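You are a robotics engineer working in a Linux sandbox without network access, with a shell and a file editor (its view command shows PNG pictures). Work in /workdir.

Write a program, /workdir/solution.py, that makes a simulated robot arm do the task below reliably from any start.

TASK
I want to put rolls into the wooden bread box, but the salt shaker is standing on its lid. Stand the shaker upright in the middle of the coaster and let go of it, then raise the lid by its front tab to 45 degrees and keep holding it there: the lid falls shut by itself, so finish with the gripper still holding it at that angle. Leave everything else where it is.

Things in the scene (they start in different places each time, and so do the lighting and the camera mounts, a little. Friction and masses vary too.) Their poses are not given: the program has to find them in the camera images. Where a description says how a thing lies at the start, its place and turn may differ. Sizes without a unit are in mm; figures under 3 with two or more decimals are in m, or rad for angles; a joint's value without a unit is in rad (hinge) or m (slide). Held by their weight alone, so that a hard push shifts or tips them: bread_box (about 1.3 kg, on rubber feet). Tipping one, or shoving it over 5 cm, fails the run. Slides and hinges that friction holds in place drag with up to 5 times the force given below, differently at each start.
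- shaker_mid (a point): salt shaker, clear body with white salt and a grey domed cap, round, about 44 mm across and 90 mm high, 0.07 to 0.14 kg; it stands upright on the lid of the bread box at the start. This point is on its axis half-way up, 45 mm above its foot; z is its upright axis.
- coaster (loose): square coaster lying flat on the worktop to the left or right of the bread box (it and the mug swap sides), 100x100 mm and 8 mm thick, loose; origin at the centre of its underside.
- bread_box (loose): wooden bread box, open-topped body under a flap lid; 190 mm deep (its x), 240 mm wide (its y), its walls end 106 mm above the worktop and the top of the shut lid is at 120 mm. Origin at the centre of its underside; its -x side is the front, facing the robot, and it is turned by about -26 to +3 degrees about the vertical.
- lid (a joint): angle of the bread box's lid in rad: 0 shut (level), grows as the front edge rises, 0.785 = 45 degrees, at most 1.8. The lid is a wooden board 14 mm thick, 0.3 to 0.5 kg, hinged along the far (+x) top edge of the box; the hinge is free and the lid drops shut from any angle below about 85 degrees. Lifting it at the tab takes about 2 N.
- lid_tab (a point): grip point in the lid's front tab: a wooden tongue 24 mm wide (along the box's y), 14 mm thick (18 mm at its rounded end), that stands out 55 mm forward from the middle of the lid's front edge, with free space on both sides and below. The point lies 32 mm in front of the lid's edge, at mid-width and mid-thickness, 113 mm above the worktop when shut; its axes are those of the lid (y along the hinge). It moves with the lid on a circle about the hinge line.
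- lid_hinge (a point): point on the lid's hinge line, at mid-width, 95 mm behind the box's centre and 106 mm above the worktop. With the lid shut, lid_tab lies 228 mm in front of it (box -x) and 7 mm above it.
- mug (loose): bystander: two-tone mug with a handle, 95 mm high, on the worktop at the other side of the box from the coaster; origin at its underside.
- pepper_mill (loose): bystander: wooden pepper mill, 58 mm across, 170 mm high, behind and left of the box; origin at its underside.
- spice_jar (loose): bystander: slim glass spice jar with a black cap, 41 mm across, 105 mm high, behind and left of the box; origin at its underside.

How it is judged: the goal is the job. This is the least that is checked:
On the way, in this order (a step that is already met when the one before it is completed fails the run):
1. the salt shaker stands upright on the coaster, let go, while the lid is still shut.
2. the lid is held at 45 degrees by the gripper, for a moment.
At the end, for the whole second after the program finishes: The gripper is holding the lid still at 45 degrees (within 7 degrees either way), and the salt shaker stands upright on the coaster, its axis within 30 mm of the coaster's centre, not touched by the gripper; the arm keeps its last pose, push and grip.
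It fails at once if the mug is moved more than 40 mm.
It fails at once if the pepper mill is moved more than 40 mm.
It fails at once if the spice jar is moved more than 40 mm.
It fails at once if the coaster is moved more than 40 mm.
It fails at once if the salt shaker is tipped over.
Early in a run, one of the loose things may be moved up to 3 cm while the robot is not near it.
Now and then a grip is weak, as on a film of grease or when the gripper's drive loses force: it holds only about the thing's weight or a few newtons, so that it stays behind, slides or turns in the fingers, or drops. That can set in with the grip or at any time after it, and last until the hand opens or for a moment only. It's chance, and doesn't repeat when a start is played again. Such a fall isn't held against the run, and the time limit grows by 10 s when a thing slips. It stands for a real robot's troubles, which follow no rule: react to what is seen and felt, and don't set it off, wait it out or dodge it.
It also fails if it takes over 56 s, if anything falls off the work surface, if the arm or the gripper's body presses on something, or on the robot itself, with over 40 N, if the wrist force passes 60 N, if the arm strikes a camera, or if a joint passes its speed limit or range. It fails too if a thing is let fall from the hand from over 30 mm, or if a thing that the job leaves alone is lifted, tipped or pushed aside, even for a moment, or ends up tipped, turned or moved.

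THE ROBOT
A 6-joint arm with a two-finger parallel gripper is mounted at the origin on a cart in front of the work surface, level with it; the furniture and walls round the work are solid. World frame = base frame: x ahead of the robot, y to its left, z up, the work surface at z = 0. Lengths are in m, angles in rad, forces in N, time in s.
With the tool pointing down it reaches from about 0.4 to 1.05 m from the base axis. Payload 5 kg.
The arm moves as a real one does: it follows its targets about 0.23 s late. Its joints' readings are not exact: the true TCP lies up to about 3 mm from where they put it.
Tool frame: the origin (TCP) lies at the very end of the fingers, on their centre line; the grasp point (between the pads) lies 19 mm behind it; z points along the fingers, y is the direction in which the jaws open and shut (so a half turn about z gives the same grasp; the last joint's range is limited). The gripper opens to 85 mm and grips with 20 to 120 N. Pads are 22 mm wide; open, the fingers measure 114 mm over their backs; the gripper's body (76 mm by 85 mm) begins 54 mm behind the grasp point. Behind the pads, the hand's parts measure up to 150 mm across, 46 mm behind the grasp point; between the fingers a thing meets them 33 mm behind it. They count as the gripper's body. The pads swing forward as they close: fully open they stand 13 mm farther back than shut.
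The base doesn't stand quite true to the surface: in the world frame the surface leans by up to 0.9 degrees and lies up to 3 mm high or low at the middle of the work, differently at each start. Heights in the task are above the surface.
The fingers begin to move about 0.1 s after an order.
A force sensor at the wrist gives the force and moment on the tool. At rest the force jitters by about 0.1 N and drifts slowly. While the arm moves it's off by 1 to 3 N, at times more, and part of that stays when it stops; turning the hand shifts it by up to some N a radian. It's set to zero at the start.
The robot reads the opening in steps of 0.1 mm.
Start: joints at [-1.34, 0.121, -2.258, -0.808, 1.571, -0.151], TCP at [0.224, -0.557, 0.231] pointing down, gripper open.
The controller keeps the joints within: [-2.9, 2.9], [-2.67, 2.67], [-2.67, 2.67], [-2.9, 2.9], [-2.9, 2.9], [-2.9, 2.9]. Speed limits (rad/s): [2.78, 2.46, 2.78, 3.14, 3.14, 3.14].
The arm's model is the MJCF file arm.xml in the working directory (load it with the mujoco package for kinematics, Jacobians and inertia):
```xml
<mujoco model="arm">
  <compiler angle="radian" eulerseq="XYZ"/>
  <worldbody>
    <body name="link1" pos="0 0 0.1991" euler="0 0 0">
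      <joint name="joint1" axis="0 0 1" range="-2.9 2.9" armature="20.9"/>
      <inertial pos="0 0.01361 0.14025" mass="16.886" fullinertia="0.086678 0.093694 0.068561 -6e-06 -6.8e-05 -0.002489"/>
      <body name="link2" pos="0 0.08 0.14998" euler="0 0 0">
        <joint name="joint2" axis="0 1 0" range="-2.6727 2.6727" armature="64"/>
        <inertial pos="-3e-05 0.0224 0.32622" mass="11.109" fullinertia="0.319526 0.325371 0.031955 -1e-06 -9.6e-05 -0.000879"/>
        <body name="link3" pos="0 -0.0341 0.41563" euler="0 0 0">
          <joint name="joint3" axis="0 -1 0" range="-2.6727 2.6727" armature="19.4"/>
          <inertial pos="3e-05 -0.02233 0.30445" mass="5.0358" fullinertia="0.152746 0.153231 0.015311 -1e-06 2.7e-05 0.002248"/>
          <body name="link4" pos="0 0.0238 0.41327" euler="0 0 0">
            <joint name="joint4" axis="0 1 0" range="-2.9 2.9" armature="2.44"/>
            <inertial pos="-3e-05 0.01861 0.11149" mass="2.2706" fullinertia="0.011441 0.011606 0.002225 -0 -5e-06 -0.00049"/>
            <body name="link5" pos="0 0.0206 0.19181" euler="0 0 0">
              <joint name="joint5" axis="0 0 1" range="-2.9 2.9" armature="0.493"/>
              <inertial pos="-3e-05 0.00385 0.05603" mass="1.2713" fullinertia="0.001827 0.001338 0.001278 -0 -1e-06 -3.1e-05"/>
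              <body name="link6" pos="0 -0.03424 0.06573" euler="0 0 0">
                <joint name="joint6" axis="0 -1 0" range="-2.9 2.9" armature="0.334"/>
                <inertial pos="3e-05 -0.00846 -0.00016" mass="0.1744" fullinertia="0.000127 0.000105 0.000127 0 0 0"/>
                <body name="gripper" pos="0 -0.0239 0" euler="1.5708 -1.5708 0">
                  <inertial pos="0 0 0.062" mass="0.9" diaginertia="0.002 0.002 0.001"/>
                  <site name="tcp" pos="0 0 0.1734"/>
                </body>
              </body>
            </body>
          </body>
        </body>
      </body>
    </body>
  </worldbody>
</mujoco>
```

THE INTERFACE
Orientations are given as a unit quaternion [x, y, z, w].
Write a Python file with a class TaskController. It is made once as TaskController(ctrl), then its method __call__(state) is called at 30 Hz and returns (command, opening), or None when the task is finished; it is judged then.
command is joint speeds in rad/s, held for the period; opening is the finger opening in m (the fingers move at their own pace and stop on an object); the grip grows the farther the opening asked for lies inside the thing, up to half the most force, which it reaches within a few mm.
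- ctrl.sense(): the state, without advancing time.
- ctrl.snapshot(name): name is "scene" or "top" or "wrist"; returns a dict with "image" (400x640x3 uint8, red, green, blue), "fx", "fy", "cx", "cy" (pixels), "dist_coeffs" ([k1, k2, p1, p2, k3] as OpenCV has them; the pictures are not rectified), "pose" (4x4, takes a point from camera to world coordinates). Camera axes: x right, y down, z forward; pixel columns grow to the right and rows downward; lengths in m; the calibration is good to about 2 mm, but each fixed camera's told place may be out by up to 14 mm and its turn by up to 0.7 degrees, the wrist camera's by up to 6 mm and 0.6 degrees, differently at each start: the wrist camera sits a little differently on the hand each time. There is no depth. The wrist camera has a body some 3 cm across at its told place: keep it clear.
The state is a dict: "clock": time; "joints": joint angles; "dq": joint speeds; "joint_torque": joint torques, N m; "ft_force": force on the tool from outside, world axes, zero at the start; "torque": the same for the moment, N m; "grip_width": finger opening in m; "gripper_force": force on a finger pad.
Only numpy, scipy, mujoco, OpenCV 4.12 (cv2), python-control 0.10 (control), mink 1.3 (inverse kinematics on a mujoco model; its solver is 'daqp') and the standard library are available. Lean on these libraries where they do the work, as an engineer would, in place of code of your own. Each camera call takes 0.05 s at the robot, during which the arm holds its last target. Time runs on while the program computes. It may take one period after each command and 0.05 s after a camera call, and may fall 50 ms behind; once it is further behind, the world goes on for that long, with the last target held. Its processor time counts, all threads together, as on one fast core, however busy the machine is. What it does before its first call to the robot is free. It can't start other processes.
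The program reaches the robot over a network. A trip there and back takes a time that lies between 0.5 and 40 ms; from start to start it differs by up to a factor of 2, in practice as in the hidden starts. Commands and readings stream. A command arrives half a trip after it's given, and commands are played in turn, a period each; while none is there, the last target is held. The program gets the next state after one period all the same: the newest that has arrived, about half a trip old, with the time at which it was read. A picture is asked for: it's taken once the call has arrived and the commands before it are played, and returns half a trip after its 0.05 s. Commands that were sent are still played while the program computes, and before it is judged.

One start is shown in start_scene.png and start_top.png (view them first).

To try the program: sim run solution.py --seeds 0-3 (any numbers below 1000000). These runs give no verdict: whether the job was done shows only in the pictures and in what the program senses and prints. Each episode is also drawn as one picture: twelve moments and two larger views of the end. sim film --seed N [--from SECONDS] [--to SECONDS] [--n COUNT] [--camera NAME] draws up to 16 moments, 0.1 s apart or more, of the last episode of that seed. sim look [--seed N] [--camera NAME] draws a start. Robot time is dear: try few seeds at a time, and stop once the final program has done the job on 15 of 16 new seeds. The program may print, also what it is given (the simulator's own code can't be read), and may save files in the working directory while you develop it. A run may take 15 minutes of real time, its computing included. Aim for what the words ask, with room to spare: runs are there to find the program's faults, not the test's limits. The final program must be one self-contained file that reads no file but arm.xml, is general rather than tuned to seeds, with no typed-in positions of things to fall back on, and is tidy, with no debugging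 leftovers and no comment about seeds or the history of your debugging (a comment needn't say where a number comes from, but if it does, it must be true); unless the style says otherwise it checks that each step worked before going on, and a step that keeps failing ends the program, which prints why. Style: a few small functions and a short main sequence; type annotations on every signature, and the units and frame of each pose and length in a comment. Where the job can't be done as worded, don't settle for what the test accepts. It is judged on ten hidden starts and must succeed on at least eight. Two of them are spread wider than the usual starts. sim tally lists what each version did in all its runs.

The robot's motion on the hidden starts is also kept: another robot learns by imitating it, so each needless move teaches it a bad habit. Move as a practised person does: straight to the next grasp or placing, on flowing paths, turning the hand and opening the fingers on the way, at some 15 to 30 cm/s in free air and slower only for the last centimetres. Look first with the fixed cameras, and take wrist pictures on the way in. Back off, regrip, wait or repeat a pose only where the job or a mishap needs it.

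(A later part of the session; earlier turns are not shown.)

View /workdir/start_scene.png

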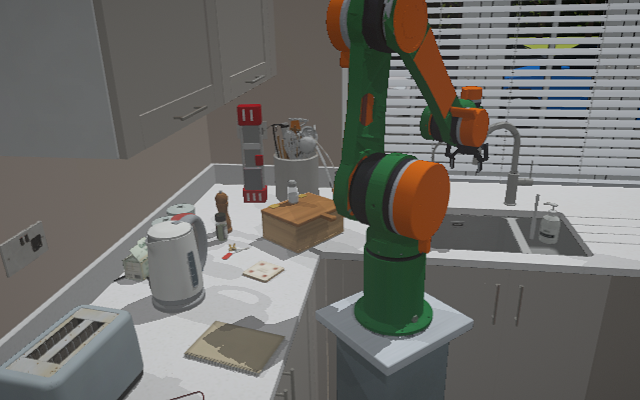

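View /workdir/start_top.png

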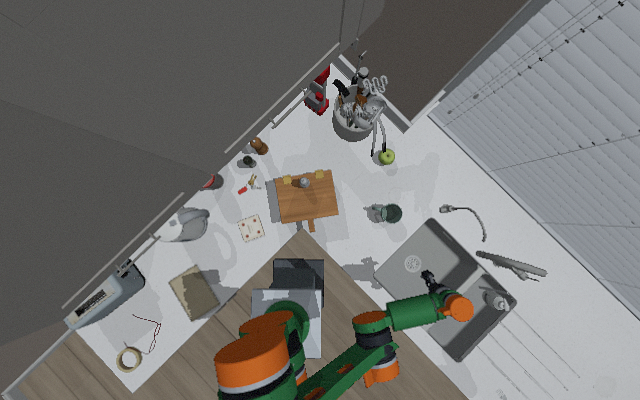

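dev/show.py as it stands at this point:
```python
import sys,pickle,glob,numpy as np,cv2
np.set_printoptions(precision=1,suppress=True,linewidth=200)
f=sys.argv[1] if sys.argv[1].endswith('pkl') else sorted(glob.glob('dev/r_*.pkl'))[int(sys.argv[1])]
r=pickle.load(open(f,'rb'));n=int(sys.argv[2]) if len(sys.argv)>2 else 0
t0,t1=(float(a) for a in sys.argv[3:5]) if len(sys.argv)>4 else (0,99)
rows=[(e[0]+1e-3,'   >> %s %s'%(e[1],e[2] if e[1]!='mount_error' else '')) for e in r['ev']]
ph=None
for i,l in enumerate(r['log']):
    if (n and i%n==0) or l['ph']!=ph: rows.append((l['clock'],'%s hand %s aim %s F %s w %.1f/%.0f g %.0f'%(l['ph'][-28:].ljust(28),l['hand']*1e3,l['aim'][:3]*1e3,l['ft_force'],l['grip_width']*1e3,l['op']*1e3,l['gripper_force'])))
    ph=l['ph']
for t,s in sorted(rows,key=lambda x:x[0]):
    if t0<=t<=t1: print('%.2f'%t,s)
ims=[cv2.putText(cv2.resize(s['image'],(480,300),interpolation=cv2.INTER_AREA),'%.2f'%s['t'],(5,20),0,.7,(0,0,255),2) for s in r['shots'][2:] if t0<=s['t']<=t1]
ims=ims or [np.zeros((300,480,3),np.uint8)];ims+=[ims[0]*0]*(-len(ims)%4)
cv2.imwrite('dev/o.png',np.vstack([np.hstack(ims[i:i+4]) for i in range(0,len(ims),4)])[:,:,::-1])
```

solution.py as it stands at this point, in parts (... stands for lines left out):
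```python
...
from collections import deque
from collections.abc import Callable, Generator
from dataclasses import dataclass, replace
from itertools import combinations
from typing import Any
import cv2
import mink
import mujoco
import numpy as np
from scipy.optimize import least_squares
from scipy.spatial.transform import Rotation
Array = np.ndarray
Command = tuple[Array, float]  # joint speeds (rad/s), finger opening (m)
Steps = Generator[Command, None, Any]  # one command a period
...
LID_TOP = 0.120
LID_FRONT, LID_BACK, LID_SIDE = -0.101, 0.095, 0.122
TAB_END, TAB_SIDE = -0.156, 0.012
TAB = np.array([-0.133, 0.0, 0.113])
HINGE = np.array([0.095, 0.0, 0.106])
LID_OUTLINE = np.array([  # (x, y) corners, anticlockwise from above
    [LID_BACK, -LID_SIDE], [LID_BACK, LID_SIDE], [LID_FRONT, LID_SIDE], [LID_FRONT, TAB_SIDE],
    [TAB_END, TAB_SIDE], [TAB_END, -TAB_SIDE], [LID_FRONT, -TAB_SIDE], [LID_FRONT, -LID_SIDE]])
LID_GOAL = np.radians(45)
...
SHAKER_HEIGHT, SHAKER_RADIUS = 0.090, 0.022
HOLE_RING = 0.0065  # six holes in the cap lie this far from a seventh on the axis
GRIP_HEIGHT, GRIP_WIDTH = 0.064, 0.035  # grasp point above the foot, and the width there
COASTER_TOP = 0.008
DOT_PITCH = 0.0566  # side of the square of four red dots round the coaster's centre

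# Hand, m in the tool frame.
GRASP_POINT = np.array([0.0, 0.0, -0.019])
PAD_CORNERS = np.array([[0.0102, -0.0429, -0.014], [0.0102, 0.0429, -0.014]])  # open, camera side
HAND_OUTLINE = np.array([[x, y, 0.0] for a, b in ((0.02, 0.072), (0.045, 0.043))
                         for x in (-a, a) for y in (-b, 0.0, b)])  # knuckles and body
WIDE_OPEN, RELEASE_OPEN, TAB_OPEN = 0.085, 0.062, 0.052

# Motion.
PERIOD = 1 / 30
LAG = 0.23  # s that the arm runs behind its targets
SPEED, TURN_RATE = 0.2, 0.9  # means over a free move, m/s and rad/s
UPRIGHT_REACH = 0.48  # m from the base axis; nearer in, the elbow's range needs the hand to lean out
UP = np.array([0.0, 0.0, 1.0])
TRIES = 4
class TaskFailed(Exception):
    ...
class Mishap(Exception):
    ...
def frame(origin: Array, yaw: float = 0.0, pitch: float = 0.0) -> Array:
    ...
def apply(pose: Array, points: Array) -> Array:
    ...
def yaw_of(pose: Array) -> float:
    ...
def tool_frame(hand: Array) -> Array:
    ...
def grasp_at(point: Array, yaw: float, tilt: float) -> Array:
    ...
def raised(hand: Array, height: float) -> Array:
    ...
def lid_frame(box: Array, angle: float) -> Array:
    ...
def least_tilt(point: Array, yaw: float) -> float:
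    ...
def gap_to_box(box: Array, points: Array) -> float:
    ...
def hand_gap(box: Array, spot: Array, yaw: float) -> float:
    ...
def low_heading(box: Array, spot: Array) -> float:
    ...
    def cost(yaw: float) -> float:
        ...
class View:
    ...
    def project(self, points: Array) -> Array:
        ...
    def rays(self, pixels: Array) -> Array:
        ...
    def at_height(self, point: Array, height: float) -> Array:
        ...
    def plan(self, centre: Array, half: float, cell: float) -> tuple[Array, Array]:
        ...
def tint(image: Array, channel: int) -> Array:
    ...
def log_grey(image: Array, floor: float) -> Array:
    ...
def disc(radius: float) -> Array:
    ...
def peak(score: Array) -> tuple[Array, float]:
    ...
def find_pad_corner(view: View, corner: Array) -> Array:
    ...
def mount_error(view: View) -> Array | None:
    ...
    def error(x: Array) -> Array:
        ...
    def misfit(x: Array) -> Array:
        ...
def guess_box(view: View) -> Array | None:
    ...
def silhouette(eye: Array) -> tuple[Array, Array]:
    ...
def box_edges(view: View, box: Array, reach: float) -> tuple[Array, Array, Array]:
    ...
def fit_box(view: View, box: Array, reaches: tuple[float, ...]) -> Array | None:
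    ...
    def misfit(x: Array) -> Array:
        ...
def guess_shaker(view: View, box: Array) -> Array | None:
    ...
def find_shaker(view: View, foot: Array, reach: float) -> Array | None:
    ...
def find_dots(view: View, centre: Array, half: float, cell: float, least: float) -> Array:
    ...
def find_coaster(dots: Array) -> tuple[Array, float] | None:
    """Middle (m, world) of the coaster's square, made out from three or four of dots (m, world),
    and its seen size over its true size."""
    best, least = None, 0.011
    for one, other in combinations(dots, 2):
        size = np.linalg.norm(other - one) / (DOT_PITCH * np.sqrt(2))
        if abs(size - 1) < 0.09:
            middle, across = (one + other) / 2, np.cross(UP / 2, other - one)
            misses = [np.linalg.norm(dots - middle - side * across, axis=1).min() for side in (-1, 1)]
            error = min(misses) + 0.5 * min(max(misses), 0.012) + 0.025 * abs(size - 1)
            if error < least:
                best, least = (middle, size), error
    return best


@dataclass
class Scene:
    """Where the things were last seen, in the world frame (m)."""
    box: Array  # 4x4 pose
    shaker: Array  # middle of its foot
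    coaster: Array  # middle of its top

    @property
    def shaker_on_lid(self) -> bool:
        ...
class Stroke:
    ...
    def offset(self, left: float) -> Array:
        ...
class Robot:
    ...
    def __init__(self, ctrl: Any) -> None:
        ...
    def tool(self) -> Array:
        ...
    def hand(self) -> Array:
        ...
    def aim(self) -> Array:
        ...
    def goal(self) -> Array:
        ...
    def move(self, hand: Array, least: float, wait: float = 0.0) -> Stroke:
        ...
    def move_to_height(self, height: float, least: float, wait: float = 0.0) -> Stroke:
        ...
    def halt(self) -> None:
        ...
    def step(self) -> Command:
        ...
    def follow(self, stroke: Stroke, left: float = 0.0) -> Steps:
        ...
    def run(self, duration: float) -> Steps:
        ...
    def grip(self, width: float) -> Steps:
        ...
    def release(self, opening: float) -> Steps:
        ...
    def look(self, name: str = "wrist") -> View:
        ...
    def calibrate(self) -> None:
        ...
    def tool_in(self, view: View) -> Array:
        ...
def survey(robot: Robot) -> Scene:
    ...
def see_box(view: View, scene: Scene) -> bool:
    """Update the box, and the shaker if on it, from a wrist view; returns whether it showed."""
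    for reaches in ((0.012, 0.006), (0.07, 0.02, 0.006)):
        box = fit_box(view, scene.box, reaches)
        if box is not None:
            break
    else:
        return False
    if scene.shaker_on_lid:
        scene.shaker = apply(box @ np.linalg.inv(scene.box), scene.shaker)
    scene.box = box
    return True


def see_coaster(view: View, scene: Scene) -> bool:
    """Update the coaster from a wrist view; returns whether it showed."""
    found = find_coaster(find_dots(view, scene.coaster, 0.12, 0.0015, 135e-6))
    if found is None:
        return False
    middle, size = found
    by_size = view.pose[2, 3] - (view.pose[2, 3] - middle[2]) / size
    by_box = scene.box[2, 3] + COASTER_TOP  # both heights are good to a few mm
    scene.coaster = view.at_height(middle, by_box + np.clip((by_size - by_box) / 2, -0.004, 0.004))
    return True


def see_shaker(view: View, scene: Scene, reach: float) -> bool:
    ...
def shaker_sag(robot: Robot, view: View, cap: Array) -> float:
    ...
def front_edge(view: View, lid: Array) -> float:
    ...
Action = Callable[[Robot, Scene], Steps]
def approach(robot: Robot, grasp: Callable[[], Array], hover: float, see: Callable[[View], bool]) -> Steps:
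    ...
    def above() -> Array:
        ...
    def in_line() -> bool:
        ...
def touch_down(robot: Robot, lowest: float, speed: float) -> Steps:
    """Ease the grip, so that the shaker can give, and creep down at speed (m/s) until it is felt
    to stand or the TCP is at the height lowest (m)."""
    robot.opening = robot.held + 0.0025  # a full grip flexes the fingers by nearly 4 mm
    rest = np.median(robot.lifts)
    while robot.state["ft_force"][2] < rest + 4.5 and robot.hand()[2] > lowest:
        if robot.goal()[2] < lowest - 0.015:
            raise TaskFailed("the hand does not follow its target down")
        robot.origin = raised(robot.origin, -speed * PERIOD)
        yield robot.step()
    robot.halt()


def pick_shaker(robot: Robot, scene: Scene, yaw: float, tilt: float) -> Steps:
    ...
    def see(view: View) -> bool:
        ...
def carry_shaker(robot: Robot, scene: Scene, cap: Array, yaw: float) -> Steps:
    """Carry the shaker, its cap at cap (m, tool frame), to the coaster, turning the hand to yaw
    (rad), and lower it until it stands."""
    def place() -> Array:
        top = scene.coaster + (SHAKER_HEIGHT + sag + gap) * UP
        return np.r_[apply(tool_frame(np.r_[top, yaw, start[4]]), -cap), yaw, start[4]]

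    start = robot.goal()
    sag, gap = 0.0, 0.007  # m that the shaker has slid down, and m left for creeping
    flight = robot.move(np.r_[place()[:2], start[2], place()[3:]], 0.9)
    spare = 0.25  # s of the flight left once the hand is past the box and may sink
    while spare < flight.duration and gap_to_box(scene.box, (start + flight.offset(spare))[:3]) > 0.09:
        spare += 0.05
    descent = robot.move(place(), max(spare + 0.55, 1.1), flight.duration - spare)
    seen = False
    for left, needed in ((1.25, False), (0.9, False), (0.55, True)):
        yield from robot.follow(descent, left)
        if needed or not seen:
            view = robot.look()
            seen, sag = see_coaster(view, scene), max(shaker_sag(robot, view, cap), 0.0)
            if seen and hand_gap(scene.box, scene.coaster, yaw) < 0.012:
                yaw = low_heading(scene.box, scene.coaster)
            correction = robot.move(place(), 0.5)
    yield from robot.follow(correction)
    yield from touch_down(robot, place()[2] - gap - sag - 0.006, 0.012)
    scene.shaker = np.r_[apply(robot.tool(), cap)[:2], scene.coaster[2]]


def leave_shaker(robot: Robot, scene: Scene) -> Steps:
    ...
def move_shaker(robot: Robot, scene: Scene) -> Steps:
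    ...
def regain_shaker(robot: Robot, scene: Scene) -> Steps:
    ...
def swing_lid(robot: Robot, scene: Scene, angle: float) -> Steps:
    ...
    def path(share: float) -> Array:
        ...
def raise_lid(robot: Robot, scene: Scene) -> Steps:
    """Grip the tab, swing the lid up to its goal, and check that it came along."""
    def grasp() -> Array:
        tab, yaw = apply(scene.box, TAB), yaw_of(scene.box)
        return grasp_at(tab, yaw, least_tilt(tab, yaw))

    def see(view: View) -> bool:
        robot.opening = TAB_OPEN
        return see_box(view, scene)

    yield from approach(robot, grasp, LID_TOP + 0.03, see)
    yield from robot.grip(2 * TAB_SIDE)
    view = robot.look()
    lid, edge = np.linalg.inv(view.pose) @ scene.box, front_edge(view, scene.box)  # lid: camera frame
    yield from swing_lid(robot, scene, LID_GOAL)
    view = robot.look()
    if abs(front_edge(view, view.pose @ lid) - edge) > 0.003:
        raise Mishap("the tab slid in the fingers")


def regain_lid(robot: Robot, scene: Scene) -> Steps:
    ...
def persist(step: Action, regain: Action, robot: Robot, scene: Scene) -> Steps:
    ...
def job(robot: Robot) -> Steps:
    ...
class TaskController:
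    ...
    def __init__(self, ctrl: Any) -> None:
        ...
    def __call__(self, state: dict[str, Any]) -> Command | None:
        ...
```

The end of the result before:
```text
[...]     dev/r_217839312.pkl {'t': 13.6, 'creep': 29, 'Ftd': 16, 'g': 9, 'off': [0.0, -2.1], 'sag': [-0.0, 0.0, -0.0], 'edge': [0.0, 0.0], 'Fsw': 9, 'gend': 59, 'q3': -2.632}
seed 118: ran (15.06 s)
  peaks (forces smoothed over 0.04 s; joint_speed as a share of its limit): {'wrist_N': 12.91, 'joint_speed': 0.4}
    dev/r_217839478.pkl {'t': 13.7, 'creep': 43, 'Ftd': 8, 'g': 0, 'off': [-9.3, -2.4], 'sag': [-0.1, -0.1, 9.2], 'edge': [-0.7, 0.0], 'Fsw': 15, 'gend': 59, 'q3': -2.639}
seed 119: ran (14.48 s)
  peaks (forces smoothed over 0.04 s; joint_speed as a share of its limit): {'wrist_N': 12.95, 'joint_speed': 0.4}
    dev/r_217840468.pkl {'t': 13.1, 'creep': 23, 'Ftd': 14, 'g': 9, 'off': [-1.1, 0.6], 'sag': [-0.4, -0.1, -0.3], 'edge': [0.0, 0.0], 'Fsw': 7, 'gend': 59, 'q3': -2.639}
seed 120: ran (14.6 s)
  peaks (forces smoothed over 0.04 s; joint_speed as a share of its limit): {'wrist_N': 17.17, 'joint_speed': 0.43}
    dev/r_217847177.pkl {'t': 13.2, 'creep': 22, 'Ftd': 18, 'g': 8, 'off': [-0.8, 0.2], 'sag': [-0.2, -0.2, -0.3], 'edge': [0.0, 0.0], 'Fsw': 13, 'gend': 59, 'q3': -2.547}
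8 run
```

```bash
cd /workdir; python dev/show.py dev/r_217799363.pkl 0 0 11 | cut -c1-170; cp dev/o.png dev/o2.png; python dev/show.py dev/r_217839478.pkl 2 4 9.5 | cut -c1-170
```

View /workdir/dev/o2.png

View /workdir/dev/o.png

```text
0.00 /pick_shaker/approach/follow hand [  223.4  -556.4   230.7 -1189.      1.1] aim [ 223.6 -556.2  230.7] F [0. 0. 0.] w 85.4/85 g 0
0.00    >> guess_shaker [ 626.2 -116.7  120. ]
0.00    >> find_coaster (array([451.2, 177.3,   8. ]), np.float64(0.9763))
0.00    >> mount_error 
2.63    >> fit_box [ 595.9 -212.7    1.5  212.5]
2.63    >> find_coaster None
2.63    >> find_shaker None
2.98    >> fit_box [ 593.2 -213.1    0.9  221.6]
2.98    >> find_coaster None
2.98    >> find_shaker [ 612.5 -123.   120.9]
3.48    >> fit_box [ 593.2 -213.     1.2  221.9]
3.48    >> find_coaster None
3.48    >> find_shaker [ 612.5 -122.9  121.2]
4.09 move_shaker/pick_shaker/grip hand [ 612.4 -123.   177.7 -594.4    2. ] aim [ 612.5 -122.9  166.2] F [-0.8  0.4  0. ] w 85.0/23 g 0
4.62    >> find_shaker [ 613.6 -122.4  121.2]
4.62 ve_shaker/pick_shaker/follow hand [ 613.8 -123.4  168.9 -594.5   -5. ] aim [ 612.5 -122.9  166.7] F [-2.  -0.1  7.2] w 33.8/23 g 59
5.11 e_shaker/carry_shaker/follow hand [ 611.4 -122.5  179.  -594.5    2.8] aim [ 612.3 -122.6  190.9] F [-1.5  0.4 -0.8] w 33.8/23 g 59
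5.11    >> find_shaker [ 611.1 -121.5  131.3]
5.11    >> shaker_sag -0.5
6.16    >> find_coaster None
6.16    >> find_shaker [542.   11.6 143. ]
6.16    >> shaker_sag -0.4
6.58    >> find_coaster None
6.58    >> find_shaker [492.9 104.2 120.2]
6.58    >> shaker_sag -0.4
6.96    >> find_coaster None
6.96    >> find_shaker [460.5 163.1  81.3]
6.96    >> shaker_sag -0.4
7.54 aker/carry_shaker/touch_down hand [449.6 177.1  72.4   3.6   2. ] aim [451.7 176.6  62.4] F [-0.6  0.1 -1.1] w 33.8/36 g 59
8.21 _shaker/leave_shaker/release hand [452.5 176.8  58.2   0.2  -2.1] aim [452.5 176.8  58.2] F [-1.9 -0.3 15.8] w 36.3/62 g 12
8.44 e_shaker/leave_shaker/follow hand [452.9 176.7  57.2   0.   -2.1] aim [452.5 176.8  58.8] F [-1.   0.   0.4] w 54.5/62 g 0
8.81 st/raise_lid/approach/follow hand [451.2 176.4  69.4  -0.1   6.4] aim [452.5 176.5 113.9] F [-1.5 -0.7 -1.6] w 62.0/62 g 0
8.81    >> find_coaster (array([435.1, 167.8,   8. ]), np.float64(1.025))
8.81    >> find_shaker [449.2 177.6   8. ]
10.53    >> fit_box [ 595.9 -211.3    3.3  219.2]
4.00 move_shaker/pick_shaker/grip hand [ 582.7 -134.9  165.6 -464.   160.3] aim [ 581.8 -134.6  163.4] F [ 1.1  0.8 14. ] w 34.0/23 g 59
4.07 ve_shaker/pick_shaker/follow hand [ 582.9 -134.9  165.7 -463.9  159.3] aim [ 581.8 -134.6  163.9] F [-1.3  1.1  8. ] w 33.8/23 g 59
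4.07    >> find_shaker [ 585.3 -136.2  118.2]
4.18 ve_shaker/pick_shaker/follow hand [ 582.9 -134.9  165.7 -463.9  159.3] aim [ 581.8 -134.6  167.2] F [-1.8  1.  11.3] w 33.8/23 g 59
4.25 ve_shaker/pick_shaker/follow hand [ 582.9 -134.9  165.7 -463.9  159.3] aim [ 581.8 -134.6  172.6] F [-1.5  1.  11. ] w 33.8/23 g 59
4.32 ve_shaker/pick_shaker/follow hand [ 582.5 -134.8  165.7 -463.9  160.6] aim [ 581.8 -134.6  178.6] F [ 0.7 -0.1 11.4] w 33.8/23 g 59
4.38 ve_shaker/pick_shaker/follow hand [ 581.2 -134.2  166.  -463.9  164.8] aim [ 581.8 -134.6  183.9] F [-0.1  0.4 -2. ] w 33.7/23 g 59
4.45 ve_shaker/pick_shaker/follow hand [ 579.9 -133.7  168.  -463.9  169. ] aim [ 581.8 -134.6  187.3] F [-0.4  0.3 -2. ] w 33.7/23 g 59
4.52 ve_shaker/pick_shaker/follow hand [ 580.  -133.7  172.7 -463.8  168.7] aim [ 581.8 -134.6  187.7] F [-0.7 -0.2 -2.3] w 33.7/23 g 59
4.55 e_shaker/carry_shaker/follow hand [ 580.5 -134.   175.9 -463.7  166.9] aim [ 581.5 -134.3  187.7] F [-1.  -0.4 -1.7] w 33.7/23 g 59
4.55    >> find_shaker [ 583.3 -135.4  129.1]
4.55    >> shaker_sag -0.1
4.64 e_shaker/carry_shaker/follow hand [ 582.5 -134.8  184.4 -463.7  159.9] aim [ 580.8 -133.2  187.7] F [-0.   1.1 -0.4] w 33.7/23 g 59
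4.71 e_shaker/carry_shaker/follow hand [ 583.3 -135.1  188.2 -463.6  156.8] aim [ 578.2 -129.1  187.7] F [-0.3  0.3  0.4] w 33.7/23 g 59
4.78 e_shaker/carry_shaker/follow hand [ 583.1 -134.7  189.3 -462.3  157.1] aim [ 574.  -122.7  187.7] F [-0.1  0.1 -0.8] w 33.7/23 g 59
4.84 e_shaker/carry_shaker/follow hand [ 582.3 -133.4  189.1 -458.   158.7] aim [ 568.3 -114.1  187.7] F [-0.4 -0.6 -0.9] w 33.7/23 g 59
4.91 e_shaker/carry_shaker/follow hand [ 580.  -130.2  187.9 -448.9  161.6] aim [ 561.4 -103.6  187.7] F [-0.6 -0.4 -1.2] w 33.7/23 g 59
4.97 e_shaker/carry_shaker/follow hand [ 575.7 -124.8  186.3 -434.4  165.6] aim [553.5 -91.4 187.7] F [ 0.5 -0.7 -1.1] w 33.7/23 g 59
5.04 e_shaker/carry_shaker/follow hand [ 570.3 -117.3  185.6 -414.3  167.3] aim [544.6 -77.9 187.7] F [ 0.8 -0.3 -1.3] w 33.7/23 g 59
5.11 e_shaker/carry_shaker/follow hand [ 564.2 -108.   186.  -389.   166.9] aim [535.  -63.2 187.7] F [ 0.4 -0.2 -0.5] w 33.7/23 g 59
5.17 e_shaker/carry_shaker/follow hand [ 557.3  -97.1  186.9 -358.9  165.5] aim [524.8 -47.6 187.7] F [ 0.5 -0.1 -0. ] w 33.7/23 g 59
5.24 e_shaker/carry_shaker/follow hand [ 549.7  -84.9  187.7 -324.9  164.2] aim [514.2 -31.4 187.7] F [ 0.5 -0.3 -0.1] w 33.7/23 g 59
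5.31 e_shaker/carry_shaker/follow hand [ 541.2  -71.4  188.1 -287.3  163.5] aim [503.4 -14.8 187.7] F [ 0.2 -0.5 -0.4] w 33.7/23 g 59
5.38 e_shaker/carry_shaker/follow hand [ 531.8  -56.9  188.3 -246.7  163.4] aim [492.4   1.9 187.7] F [-0.3 -0.5 -2. ] w 33.7/23 g 59
5.44 e_shaker/carry_shaker/follow hand [ 521.8  -41.5  188.2 -203.9  163.6] aim [481.5  18.5 187.7] F [-0.3 -1.7 -2.3] w 33.7/23 g 59
5.51 e_shaker/carry_shaker/follow hand [ 511.4  -25.5  188.2 -159.3  163.7] aim [470.9  34.8 187.7] F [-1.4  1.  -1.4] w 33.7/23 g 59
5.58 e_shaker/carry_shaker/follow hand [ 500.8   -9.2  188.3 -113.8  163.6] aim [460.7  50.4 187.7] F [-1.4  0.2 -1.6] w 33.7/23 g 59
5.64 e_shaker/carry_shaker/follow hand [490.2   7.1 188.4 -67.9 163.2] aim [451.1  65.1 187.7] F [ 1.   0.1 -2.2] w 33.7/23 g 59
5.71 e_shaker/carry_shaker/follow hand [479.9  23.2 188.7 -22.5 161.9] aim [442.2  78.7 187.7] F [ 0.2 -0.4  1.2] w 33.7/23 g 59
5.78 e_shaker/carry_shaker/follow hand [469.7  38.9 189.   21.7 161.1] aim [434.2  90.9 187.7] F [-0.1  0.7 -0.1] w 33.7/23 g 59
5.78    >> find_coaster (array([419.5, 118.7,   8. ]), np.float64(0.9944))
5.78    >> find_shaker [472.5  39.  141.4]
5.78    >> shaker_sag -0.1
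5.89 e_shaker/carry_shaker/follow hand [453.2  63.8 189.1  92.  160.4] aim [427.5 101.1 187.6] F [-0.7  0.  -1. ] w 33.7/23 g 59
5.96 e_shaker/carry_shaker/follow hand [445.8  74.8 189.3 123.8 159.6] aim [422.1 109.2 186.6] F [ 0.6  1.2 -1.1] w 33.7/23 g 59
6.03 e_shaker/carry_shaker/follow hand [439.3  84.7 189.3 152.8 159.3] aim [418.3 114.9 183.2] F [0.6 1.2 0.7] w 33.7/23 g 59
6.09 e_shaker/carry_shaker/follow hand [433.3  93.9 188.9 180.1 159.2] aim [416.  118.3 177.6] F [0.3 0.6 0.5] w 33.7/23 g 59
6.16 e_shaker/carry_shaker/follow hand [427.7 102.1 187.9 204.9 159. ] aim [415.4 119.1 170.2] F [-0.1  0.7 -0.3] w 33.7/23 g 59
6.22 e_shaker/carry_shaker/follow hand [423.9 108.7 186.  225.3 156.6] aim [415.7 118.6 161.3] F [ 0.9  0.2 -0.4] w 33.7/23 g 59
6.29 e_shaker/carry_shaker/follow hand [421.6 113.2 182.6 240.1 154. ] aim [415.8 118.4 151.4] F [ 0.7  0.8 -0.2] w 31.5/23 g 63
6.36 e_shaker/carry_shaker/follow hand [420.1 115.8 176.8 249.4 153.5] aim [415.8 118.4 140.7] F [0.3 0.5 0.1] w 31.5/23 g 64
6.42 e_shaker/carry_shaker/follow hand [419.  117.2 168.9 254.9 154.6] aim [415.8 118.4 129.5] F [-0.6 -0.8 -0.4] w 31.5/23 g 64
6.49 e_shaker/carry_shaker/follow hand [418.3 117.8 159.7 257.9 156.1] aim [415.8 118.4 118.2] F [-0.  -1.2 -0.8] w 31.5/23 g 64
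6.53    >> find_coaster (array([419.2, 117.9,   6.2]), np.float64(1.0009))
6.53    >> find_shaker [428.9 120.7 107.1]
6.53    >> shaker_sag 9.2
6.61 e_shaker/carry_shaker/follow hand [417.3 118.3 141.5 260.4 159.1] aim [415.8 118.4 107.4] F [-0.6  0.4 -0.7] w 31.5/23 g 64
6.67 e_shaker/carry_shaker/follow hand [415.9 118.2 130.6 261.  164.3] aim [415.9 118.2  97.9] F [-0.4 -0.7 -1.1] w 31.5/23 g 63
6.74 e_shaker/carry_shaker/follow hand [415.2 118.2 121.4 261.4 166.6] aim [416.  118.   89.6] F [-0.4 -0.6 -0.9] w 31.5/23 g 63
6.81 e_shaker/carry_shaker/follow hand [415.7 118.3 113.4 261.7 164.7] aim [416.1 117.7  82.7] F [-1.  -0.3 -0.1] w 31.5/23 g 64
6.88 e_shaker/carry_shaker/follow hand [416.1 118.3 105.3 262.  163.3] aim [416.3 117.5  77.2] F [ 0.1 -0.1 -0.5] w 31.5/23 g 64
6.94 e_shaker/carry_shaker/follow hand [415.9 118.3  96.9 262.4 164.2] aim [416.4 117.3  73.2] F [ 0.6  0.3 -0.8] w 31.5/23 g 64
7.01 e_shaker/carry_shaker/follow hand [415.3 118.2  88.8 262.8 166.4] aim [416.4 117.2  70.8] F [-0.6  0.1 -2. ] w 31.5/23 g 64
7.08 e_shaker/carry_shaker/follow hand [414.6 118.1  81.7 263.3 168.8] aim [416.4 117.2  70.1] F [-1.  -0.2 -0.7] w 31.5/23 g 64
7.11 aker/carry_shaker/touch_down hand [414.3 118.   78.7 263.4 169.8] aim [416.4 117.2  69.7] F [-0.9 -1.1 -0.8] w 31.5/36 g 64
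7.14 aker/carry_shaker/touch_down hand [414.  118.   76.1 263.4 170.6] aim [416.4 117.2  69.3] F [-0.4 -0.6 -0.8] w 31.5/36 g 64
7.21 aker/carry_shaker/touch_down hand [413.7 117.8  72.2 263.3 171.5] aim [416.4 117.2  68.5] F [-0.2 -0.1 -1.8] w 31.5/36 g 64
7.28 aker/carry_shaker/touch_down hand [414.1 117.6  70.4 263.  170.2] aim [416.4 117.2  67.7] F [-0.1  0.1 -0.4] w 36.1/36 g 0
7.34 aker/carry_shaker/touch_down hand [415.1 117.5  70.2 262.7 166.6] aim [416.4 117.2  66.9] F [-0.4  0.1 -0.4] w 36.2/36 g 0
7.41 aker/carry_shaker/touch_down hand [416.2 117.5  70.5 262.4 162.7] aim [416.4 117.2  66.1] F [-0.1 -0.6  0.2] w 36.2/36 g 0
7.47 aker/carry_shaker/touch_down hand [416.9 117.4  70.4 262.2 160.2] aim [416.4 117.2  65.3] F [-0.5  0.   0.1] w 36.2/36 g 0
7.54 aker/carry_shaker/touch_down hand [417.  117.4  69.7 262.1 159.7] aim [416.4 117.2  64.5] F [-0.3  0.4  0.1] w 36.3/36 g 0
7.61 aker/carry_shaker/touch_down hand [416.7 117.3  68.3 262.  160.7] aim [416.4 117.2  63.7] F [ 0.1 -0.1  0.3] w 36.3/36 g 0
7.67 aker/carry_shaker/touch_down hand [416.3 117.2  66.8 261.9 162.2] aim [416.4 117.2  62.9] F [-0.5  0.1  0.2] w 36.3/36 g 0
7.74 aker/carry_shaker/touch_down hand [416.2 117.2  65.5 261.9 163.2] aim [416.4 117.2  62.1] F [-0.6  0.1  0. ] w 36.3/36 g 0
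7.81 aker/carry_shaker/touch_down hand [416.2 117.2  64.4 261.8 163.6] aim [416.4 117.2  61.3] F [ 0.1  0.4 -0. ] w 36.3/36 g 0
7.88 aker/carry_shaker/touch_down hand [416.3 117.2  63.6 261.8 163.6] aim [416.4 117.2  60.5] F [-0.3  0.3 -0.1] w 36.3/36 g 0
7.94 aker/carry_shaker/touch_down hand [416.5 117.2  62.9 261.8 163.3] aim [416.4 117.2  59.7] F [-0.1 -0.1  0.2] w 36.3/36 g 0
8.01 aker/carry_shaker/touch_down hand [416.6 117.2  62.2 261.8 163. ] aim [416.4 117.2  58.9] F [-0.2  0.   0.5] w 36.3/36 g 0
8.07 aker/carry_shaker/touch_down hand [416.6 117.2  61.4 261.8 162.9] aim [416.4 117.2  58.1] F [-0.2 -0.3 -0. ] w 36.3/36 g 0
8.14 aker/carry_shaker/touch_down hand [416.6 117.2  60.6 261.8 162.9] aim [416.4 117.2  57.3] F [ 0.1  0.1 -0. ] w 36.3/36 g 0
8.21 aker/carry_shaker/touch_down hand [416.6 117.2  59.8 261.8 162.9] aim [416.4 117.2  56.5] F [-0.1  0.   0.5] w 36.3/36 g 0
8.28 aker/carry_shaker/touch_down hand [416.6 117.2  59.  261.8 163. ] aim [416.4 117.2  55.7] F [-0.1  0.6  0.3] w 36.3/36 g 0
8.34 aker/carry_shaker/touch_down hand [416.6 117.2  58.1 261.8 163.1] aim [416.4 117.2  54.9] F [-0.1  0.3  0.7] w 36.3/36 g 0
8.41 aker/carry_shaker/touch_down hand [416.6 117.2  57.3 261.8 163.1] aim [416.4 117.2  54.1] F [-0.2  0.4  0.5] w 36.3/36 g 0
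8.47 aker/carry_shaker/touch_down hand [416.6 117.2  56.5 261.8 163.1] aim [416.4 117.2  53.3] F [-0.6  0.6  2. ] w 36.3/36 g 1
8.54 _shaker/leave_shaker/release hand [416.7 117.2  55.8 261.8 162.9] aim [416.7 117.2  55.8] F [-0.3  1.   3.8] w 36.3/62 g 2
8.61 _shaker/leave_shaker/release hand [416.8 117.2  55.1 261.8 162.6] aim [416.7 117.2  55.8] F [-0.5  1.3  6.2] w 36.3/62 g 3
8.68 _shaker/leave_shaker/release hand [416.5 117.2  54.4 261.8 163.6] aim [416.7 117.2  55.8] F [-0.5 -0.  -0.2] w 39.9/62 g 0
8.74 _shaker/leave_shaker/release hand [416.4 117.2  54.4 261.8 164.1] aim [416.7 117.2  55.8] F [-0.4  0.   0.1] w 49.5/62 g 0
8.78 e_shaker/leave_shaker/follow hand [416.4 117.2  54.5 261.8 164.1] aim [416.7 117.2  56.4] F [ 0.1 -0.2  0.2] w 54.5/62 g 0
8.81 e_shaker/leave_shaker/follow hand [416.5 117.2  54.8 261.8 163.8] aim [416.7 117.2  58.2] F [-0.3 -0.  -0.1] w 59.4/62 g 0
8.88 e_shaker/leave_shaker/follow hand [416.8 117.2  55.4 261.8 162.8] aim [416.7 117.2  64.7] F [-0.1 -0.1  0.2] w 62.0/62 g 0
8.94 e_shaker/leave_shaker/follow hand [416.8 117.2  56.1 261.8 163.4] aim [416.7 117.2  74.5] F [-0.4 -0.2  0.1] w 62.0/62 g 0
9.01 e_shaker/leave_shaker/follow hand [416.1 117.1  57.4 261.7 166.7] aim [416.7 117.2  86.4] F [-0.2 -0.1 -1.1] w 62.0/62 g 0
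9.07 e_shaker/leave_shaker/follow hand [415.4 117.   60.9 261.6 170.5] aim [416.7 117.2  99.5] F [-0.1 -0.1 -0.8] w 62.0/62 g 0
9.14    >> find_coaster (array([419.4, 118.1,   6.3]), np.float64(1.0031))
9.14    >> find_shaker [410.1 115.7   6.3]
9.14 st/raise_lid/approach/follow hand [415.  117.   67.5 261.5 172.6] aim [416.7 116.6 112.9] F [-0.6 -0.4 -0.7] w 62.0/62 g 0
9.26 st/raise_lid/approach/follow hand [416.2 117.1  85.9 261.5 168.3] aim [416.8 111.9 125.6] F [-0.   0.5  0.1] w 62.0/62 g 0
9.32 st/raise_lid/approach/follow hand [417.4 117.   97.5 261.7 162. ] aim [417.1 103.  136.5] F [-0.  -0.   2.1] w 62.0/62 g 0
9.39 st/raise_lid/approach/follow hand [417.2 115.7 107.6 260.9 161.5] aim [417.4  90.7 144.8] F [-0.4 -0.3 -0.4] w 62.0/62 g 0
9.46 st/raise_lid/approach/follow hand [417.  112.  117.4 258.  162.9] aim [417.8  75.6 149.4] F [-0.3 -0.6  0.3] w 62.0/62 g 0
```

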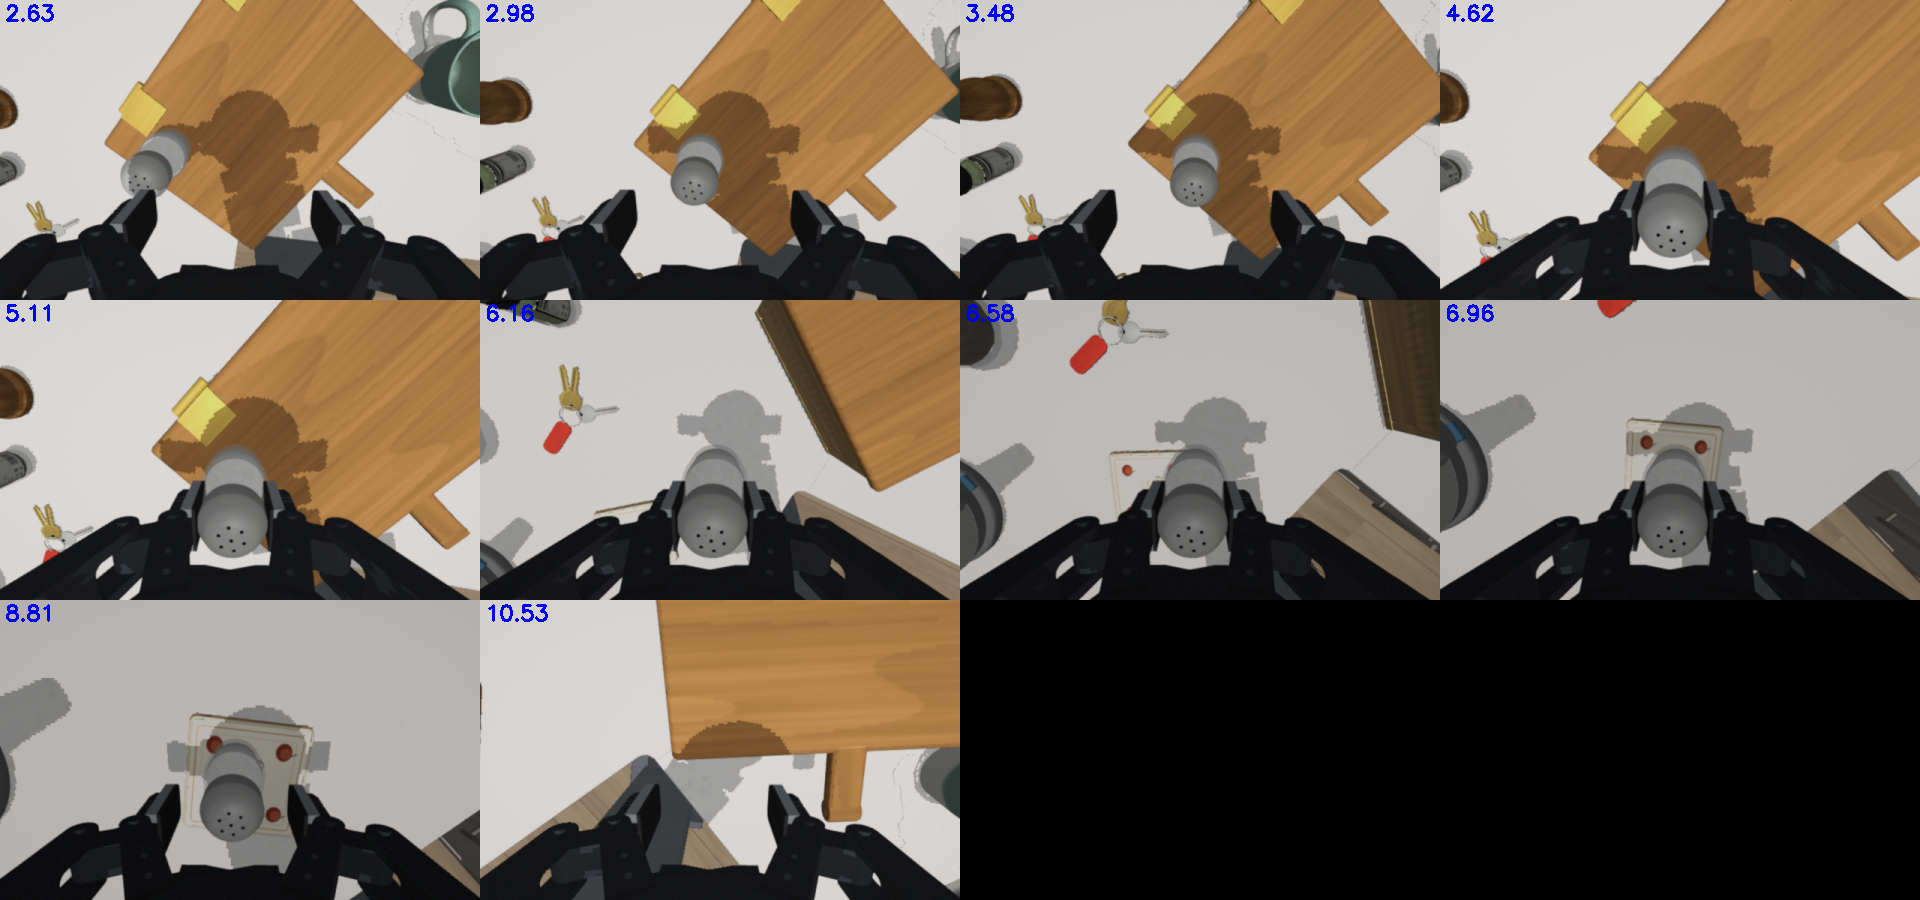

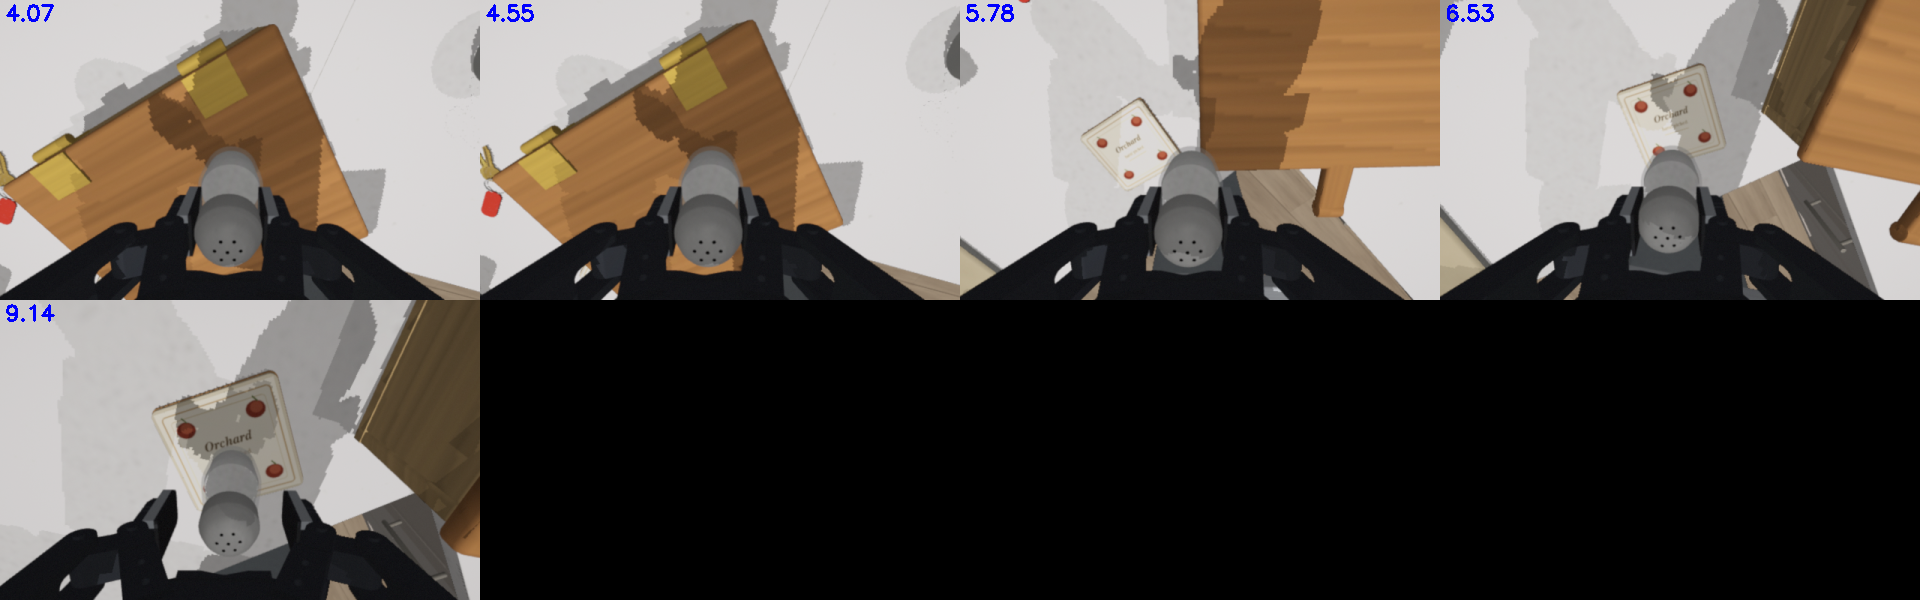

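```bash
cd /workdir; python - <<'E'
s=open('solution.py').read()
def rep(a,b):
    global s
    assert s.count(a)==1,a
    s=s.replace(a,b)
rep('''                best, least = (middle, size), error
    return best
''','''                best, least = (middle, size), error
    return best


def find_half_hidden_coaster(dots: Array, hidden: Array) -> tuple[Array, float] | None:
    """Like find_coaster, from two neighbouring dots; the others lie towards hidden (m, world)."""
    for one, other in combinations(dots, 2):
        size = np.linalg.norm(other - one) / DOT_PITCH
        if abs(size - 1) < 0.06:
            side, across = (one + other) / 2, np.cross(UP / 2, other - one)
            return side + np.sign(across @ (hidden - side)) * across, size
    return None
''')
rep('''def see_coaster(view: View, scene: Scene) -> bool:
    """Update the coaster from a wrist view; returns whether it showed."""
    found = find_coaster(find_dots(view, scene.coaster, 0.12, 0.0015, 135e-6))
    if found is None:
''','''def see_coaster(view: View, scene: Scene, cover: Array | None = None) -> bool:
    """Update the coaster from a wrist view, in which a thing at cover (m, world) may hide half of
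    it; returns whether it showed."""
    dots = find_dots(view, scene.coaster, 0.12, 0.0015, 135e-6)
    found = find_coaster(dots)
    if found is None and cover is not None:
        found = find_half_hidden_coaster(dots, view.at_height(cover, scene.coaster[2]))
    if found is None:
''')
rep('''-0.004, 0.004))
''','''-0.004, 0.004))
    scene.coaster_checked = True
''')
rep('''    coaster: Array  # middle of its top
''','''    coaster: Array  # middle of its top
    coaster_checked: bool = False  # whether the wrist camera has seen the coaster
''')
rep('''    scene.box = box
    return True''','''    if not scene.coaster_checked:  # it shares the top camera's error with the box
        scene.coaster = scene.coaster + box[:3, 3] - scene.box[:3, 3]
    scene.box = box
    return True''')
rep("Update the box, and the shaker if on it, from a wrist view;","Update the box, and what was placed by it, from a wrist view;")
rep('''    for left, needed in ((1.25, False), (0.9, False), (0.55, True)):
        yield from robot.follow(descent, left)
        if needed or not seen:
            view = robot.look()
            seen, sag = see_coaster(view, scene), max(shaker_sag(robot, view, cap), 0.0)
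''','''    for left, last in ((1.25, False), (0.9, False), (0.55, True)):
        yield from robot.follow(descent, left)
        if last or not seen:
            view = robot.look()
            cover = apply(robot.tool_in(view), GRASP_POINT) if last and not seen else None
            seen, sag = see_coaster(view, scene, cover), max(shaker_sag(robot, view, cap), 0.0)
''')
rep('''    robot.opening = robot.held + 0.0025  # a full grip flexes the fingers by nearly 4 mm
''','''    if robot.state["gripper_force"] > FIRM_GRIP:  # it flexes the fingers by nearly 4 mm
        robot.opening = robot.state["grip_width"] + 0.0025
''')
rep('''TAB_OPEN = 0.085, 0.062, 0.052
''','''TAB_OPEN = 0.085, 0.062, 0.052
FIRM_GRIP = 40.0  # N on a pad; a sound grip gives about 60
''')
rep('''- edge) > 0.003:
        raise Mishap("the tab slid in the fingers")
''','''- edge) > 0.002:
        raise Mishap("the tab slid in the fingers")
    if robot.state["gripper_force"] < FIRM_GRIP:
        raise Mishap("the grip on the tab has gone weak")
''')
open('solution.py','w').write(s)
E
cat > dev/inj1.py <<'E'

_n={'sag':0,'edge':0,'co':0}
_sag=shaker_sag;_fe=front_edge;_cs=carry_shaker;_sc=see_coaster
def shaker_sag(*a):
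    _n['sag']+=1
    return .009 if _n['sag']==1 else _sag(*a)
def front_edge(*a):
    _n['edge']+=1
    return _fe(*a)+(.004 if _n['edge']==2 else 0)
def carry_shaker(robot,scene,cap,yaw):
    _n['co']+=1
    yield from _cs(robot,scene,cap+[0,.022*(_n['co']==1),0],yaw)
E
cat > dev/inj2.py <<'E'

_n={'a':0,'b':0}
_sw=swing_lid;_cs=carry_shaker
def _blip(robot,g,at,n,w):
    for i,(v,o) in enumerate(g): yield v,(w if at<=i<at+n else o)
def swing_lid(robot,scene,angle):
    _n['a']+=1
    yield from (_blip(robot,_sw(robot,scene,angle),40,6,.032) if _n['a']==1 else _sw(robot,scene,angle))
def carry_shaker(robot,*a):
    _n['b']+=1
    yield from (_blip(robot,_cs(robot,*a),0,5,.047) if _n['b']==1 else _cs(robot,*a))
E
cat solution.py dev/inj1.py dev/logger.py > dev/i1.py; cat solution.py dev/inj2.py dev/logger.py > dev/i2.py; sim run dev/i1.py --seeds 113;  sim run dev/i2.py --seeds 116
```

```text
seed 113: stopped at 5.16 s: the program stopped with an error, or used up its computing time (5.16 s)
  peaks (forces smoothed over 0.04 s; joint_speed as a share of its limit): {'wrist_N': 11.64, 'joint_speed': 0.2}
  printed:
    Traceback (most recent call last):
      File "/workdir/dev/i1.py", line 882, in __call__
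        _now[0]=st['clock'];r=super().__call__(st)
                              ~~~~~~~~~~~~~~~~^^^^
      File "/workdir/dev/i1.py", line 840, in __call__
        return next(self.steps, None)
      File "/workdir/dev/i1.py", line 825, in job
        yield from persist(move_shaker, regain_shaker, robot, scene)
      File "/workdir/dev/i1.py", line 814, in persist
        return (yield from step(robot, scene))
                ^^^^^^^^^^^^^^^^^^^^^^^^^^^^^
      File "/workdir/dev/i1.py", line 743, in move_shaker
        cap = yield from pick_shaker(robot, scene, pick_yaw, tilt)
              ^^^^^^^^^^^^^^^^^^^^^^^^^^^^^^^^^^^^^^^^^^^^^^^^^^^^
      File "/workdir/dev/i1.py", line 685, in pick_shaker
        if shaker_sag(robot, robot.look(), cap) > 0.004:
           ~~~~~~~~~~^^^^^^^^^^^^^^^^^^^^^^^^^^
      File "/workdir/dev/i1.py", line 864, in g
        r=f(*a,**k)
      File "/workdir/dev/i1.py", line 848, in shaker_sag
        _n['sag']+=1
        ~~^^^^^^^
    TypeError: string indices must be integers, not 'str'
seed 113 drawn, picture: /workdir/pics/film_34_113.png
1 run
seed 116: stopped at 4.29 s: the program stopped with an error, or used up its computing time (4.29 s)
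  peaks (forces smoothed over 0.04 s; joint_speed as a share of its limit): {'wrist_N': 9.71, 'joint_speed': 0.2}
  printed:
    Traceback (most recent call last):
      File "/workdir/dev/i2.py", line 881, in __call__
        _now[0]=st['clock'];r=super().__call__(st)
                              ~~~~~~~~~~~~~~~~^^^^
      File "/workdir/dev/i2.py", line 840, in __call__
        return next(self.steps, None)
      File "/workdir/dev/i2.py", line 825, in job
        yield from persist(move_shaker, regain_shaker, robot, scene)
      File "/workdir/dev/i2.py", line 814, in persist
        return (yield from step(robot, scene))
                ^^^^^^^^^^^^^^^^^^^^^^^^^^^^^
      File "/workdir/dev/i2.py", line 744, in move_shaker
        yield from carry_shaker(robot, scene, cap, place_yaw)
      File "/workdir/dev/i2.py", line 853, in carry_shaker
        _n['b']+=1
        ~~^^^^^
    TypeError: string indices must be integers, not 'str'
seed 116 drawn, picture: /workdir/pics/film_35_116.png
1 run
```

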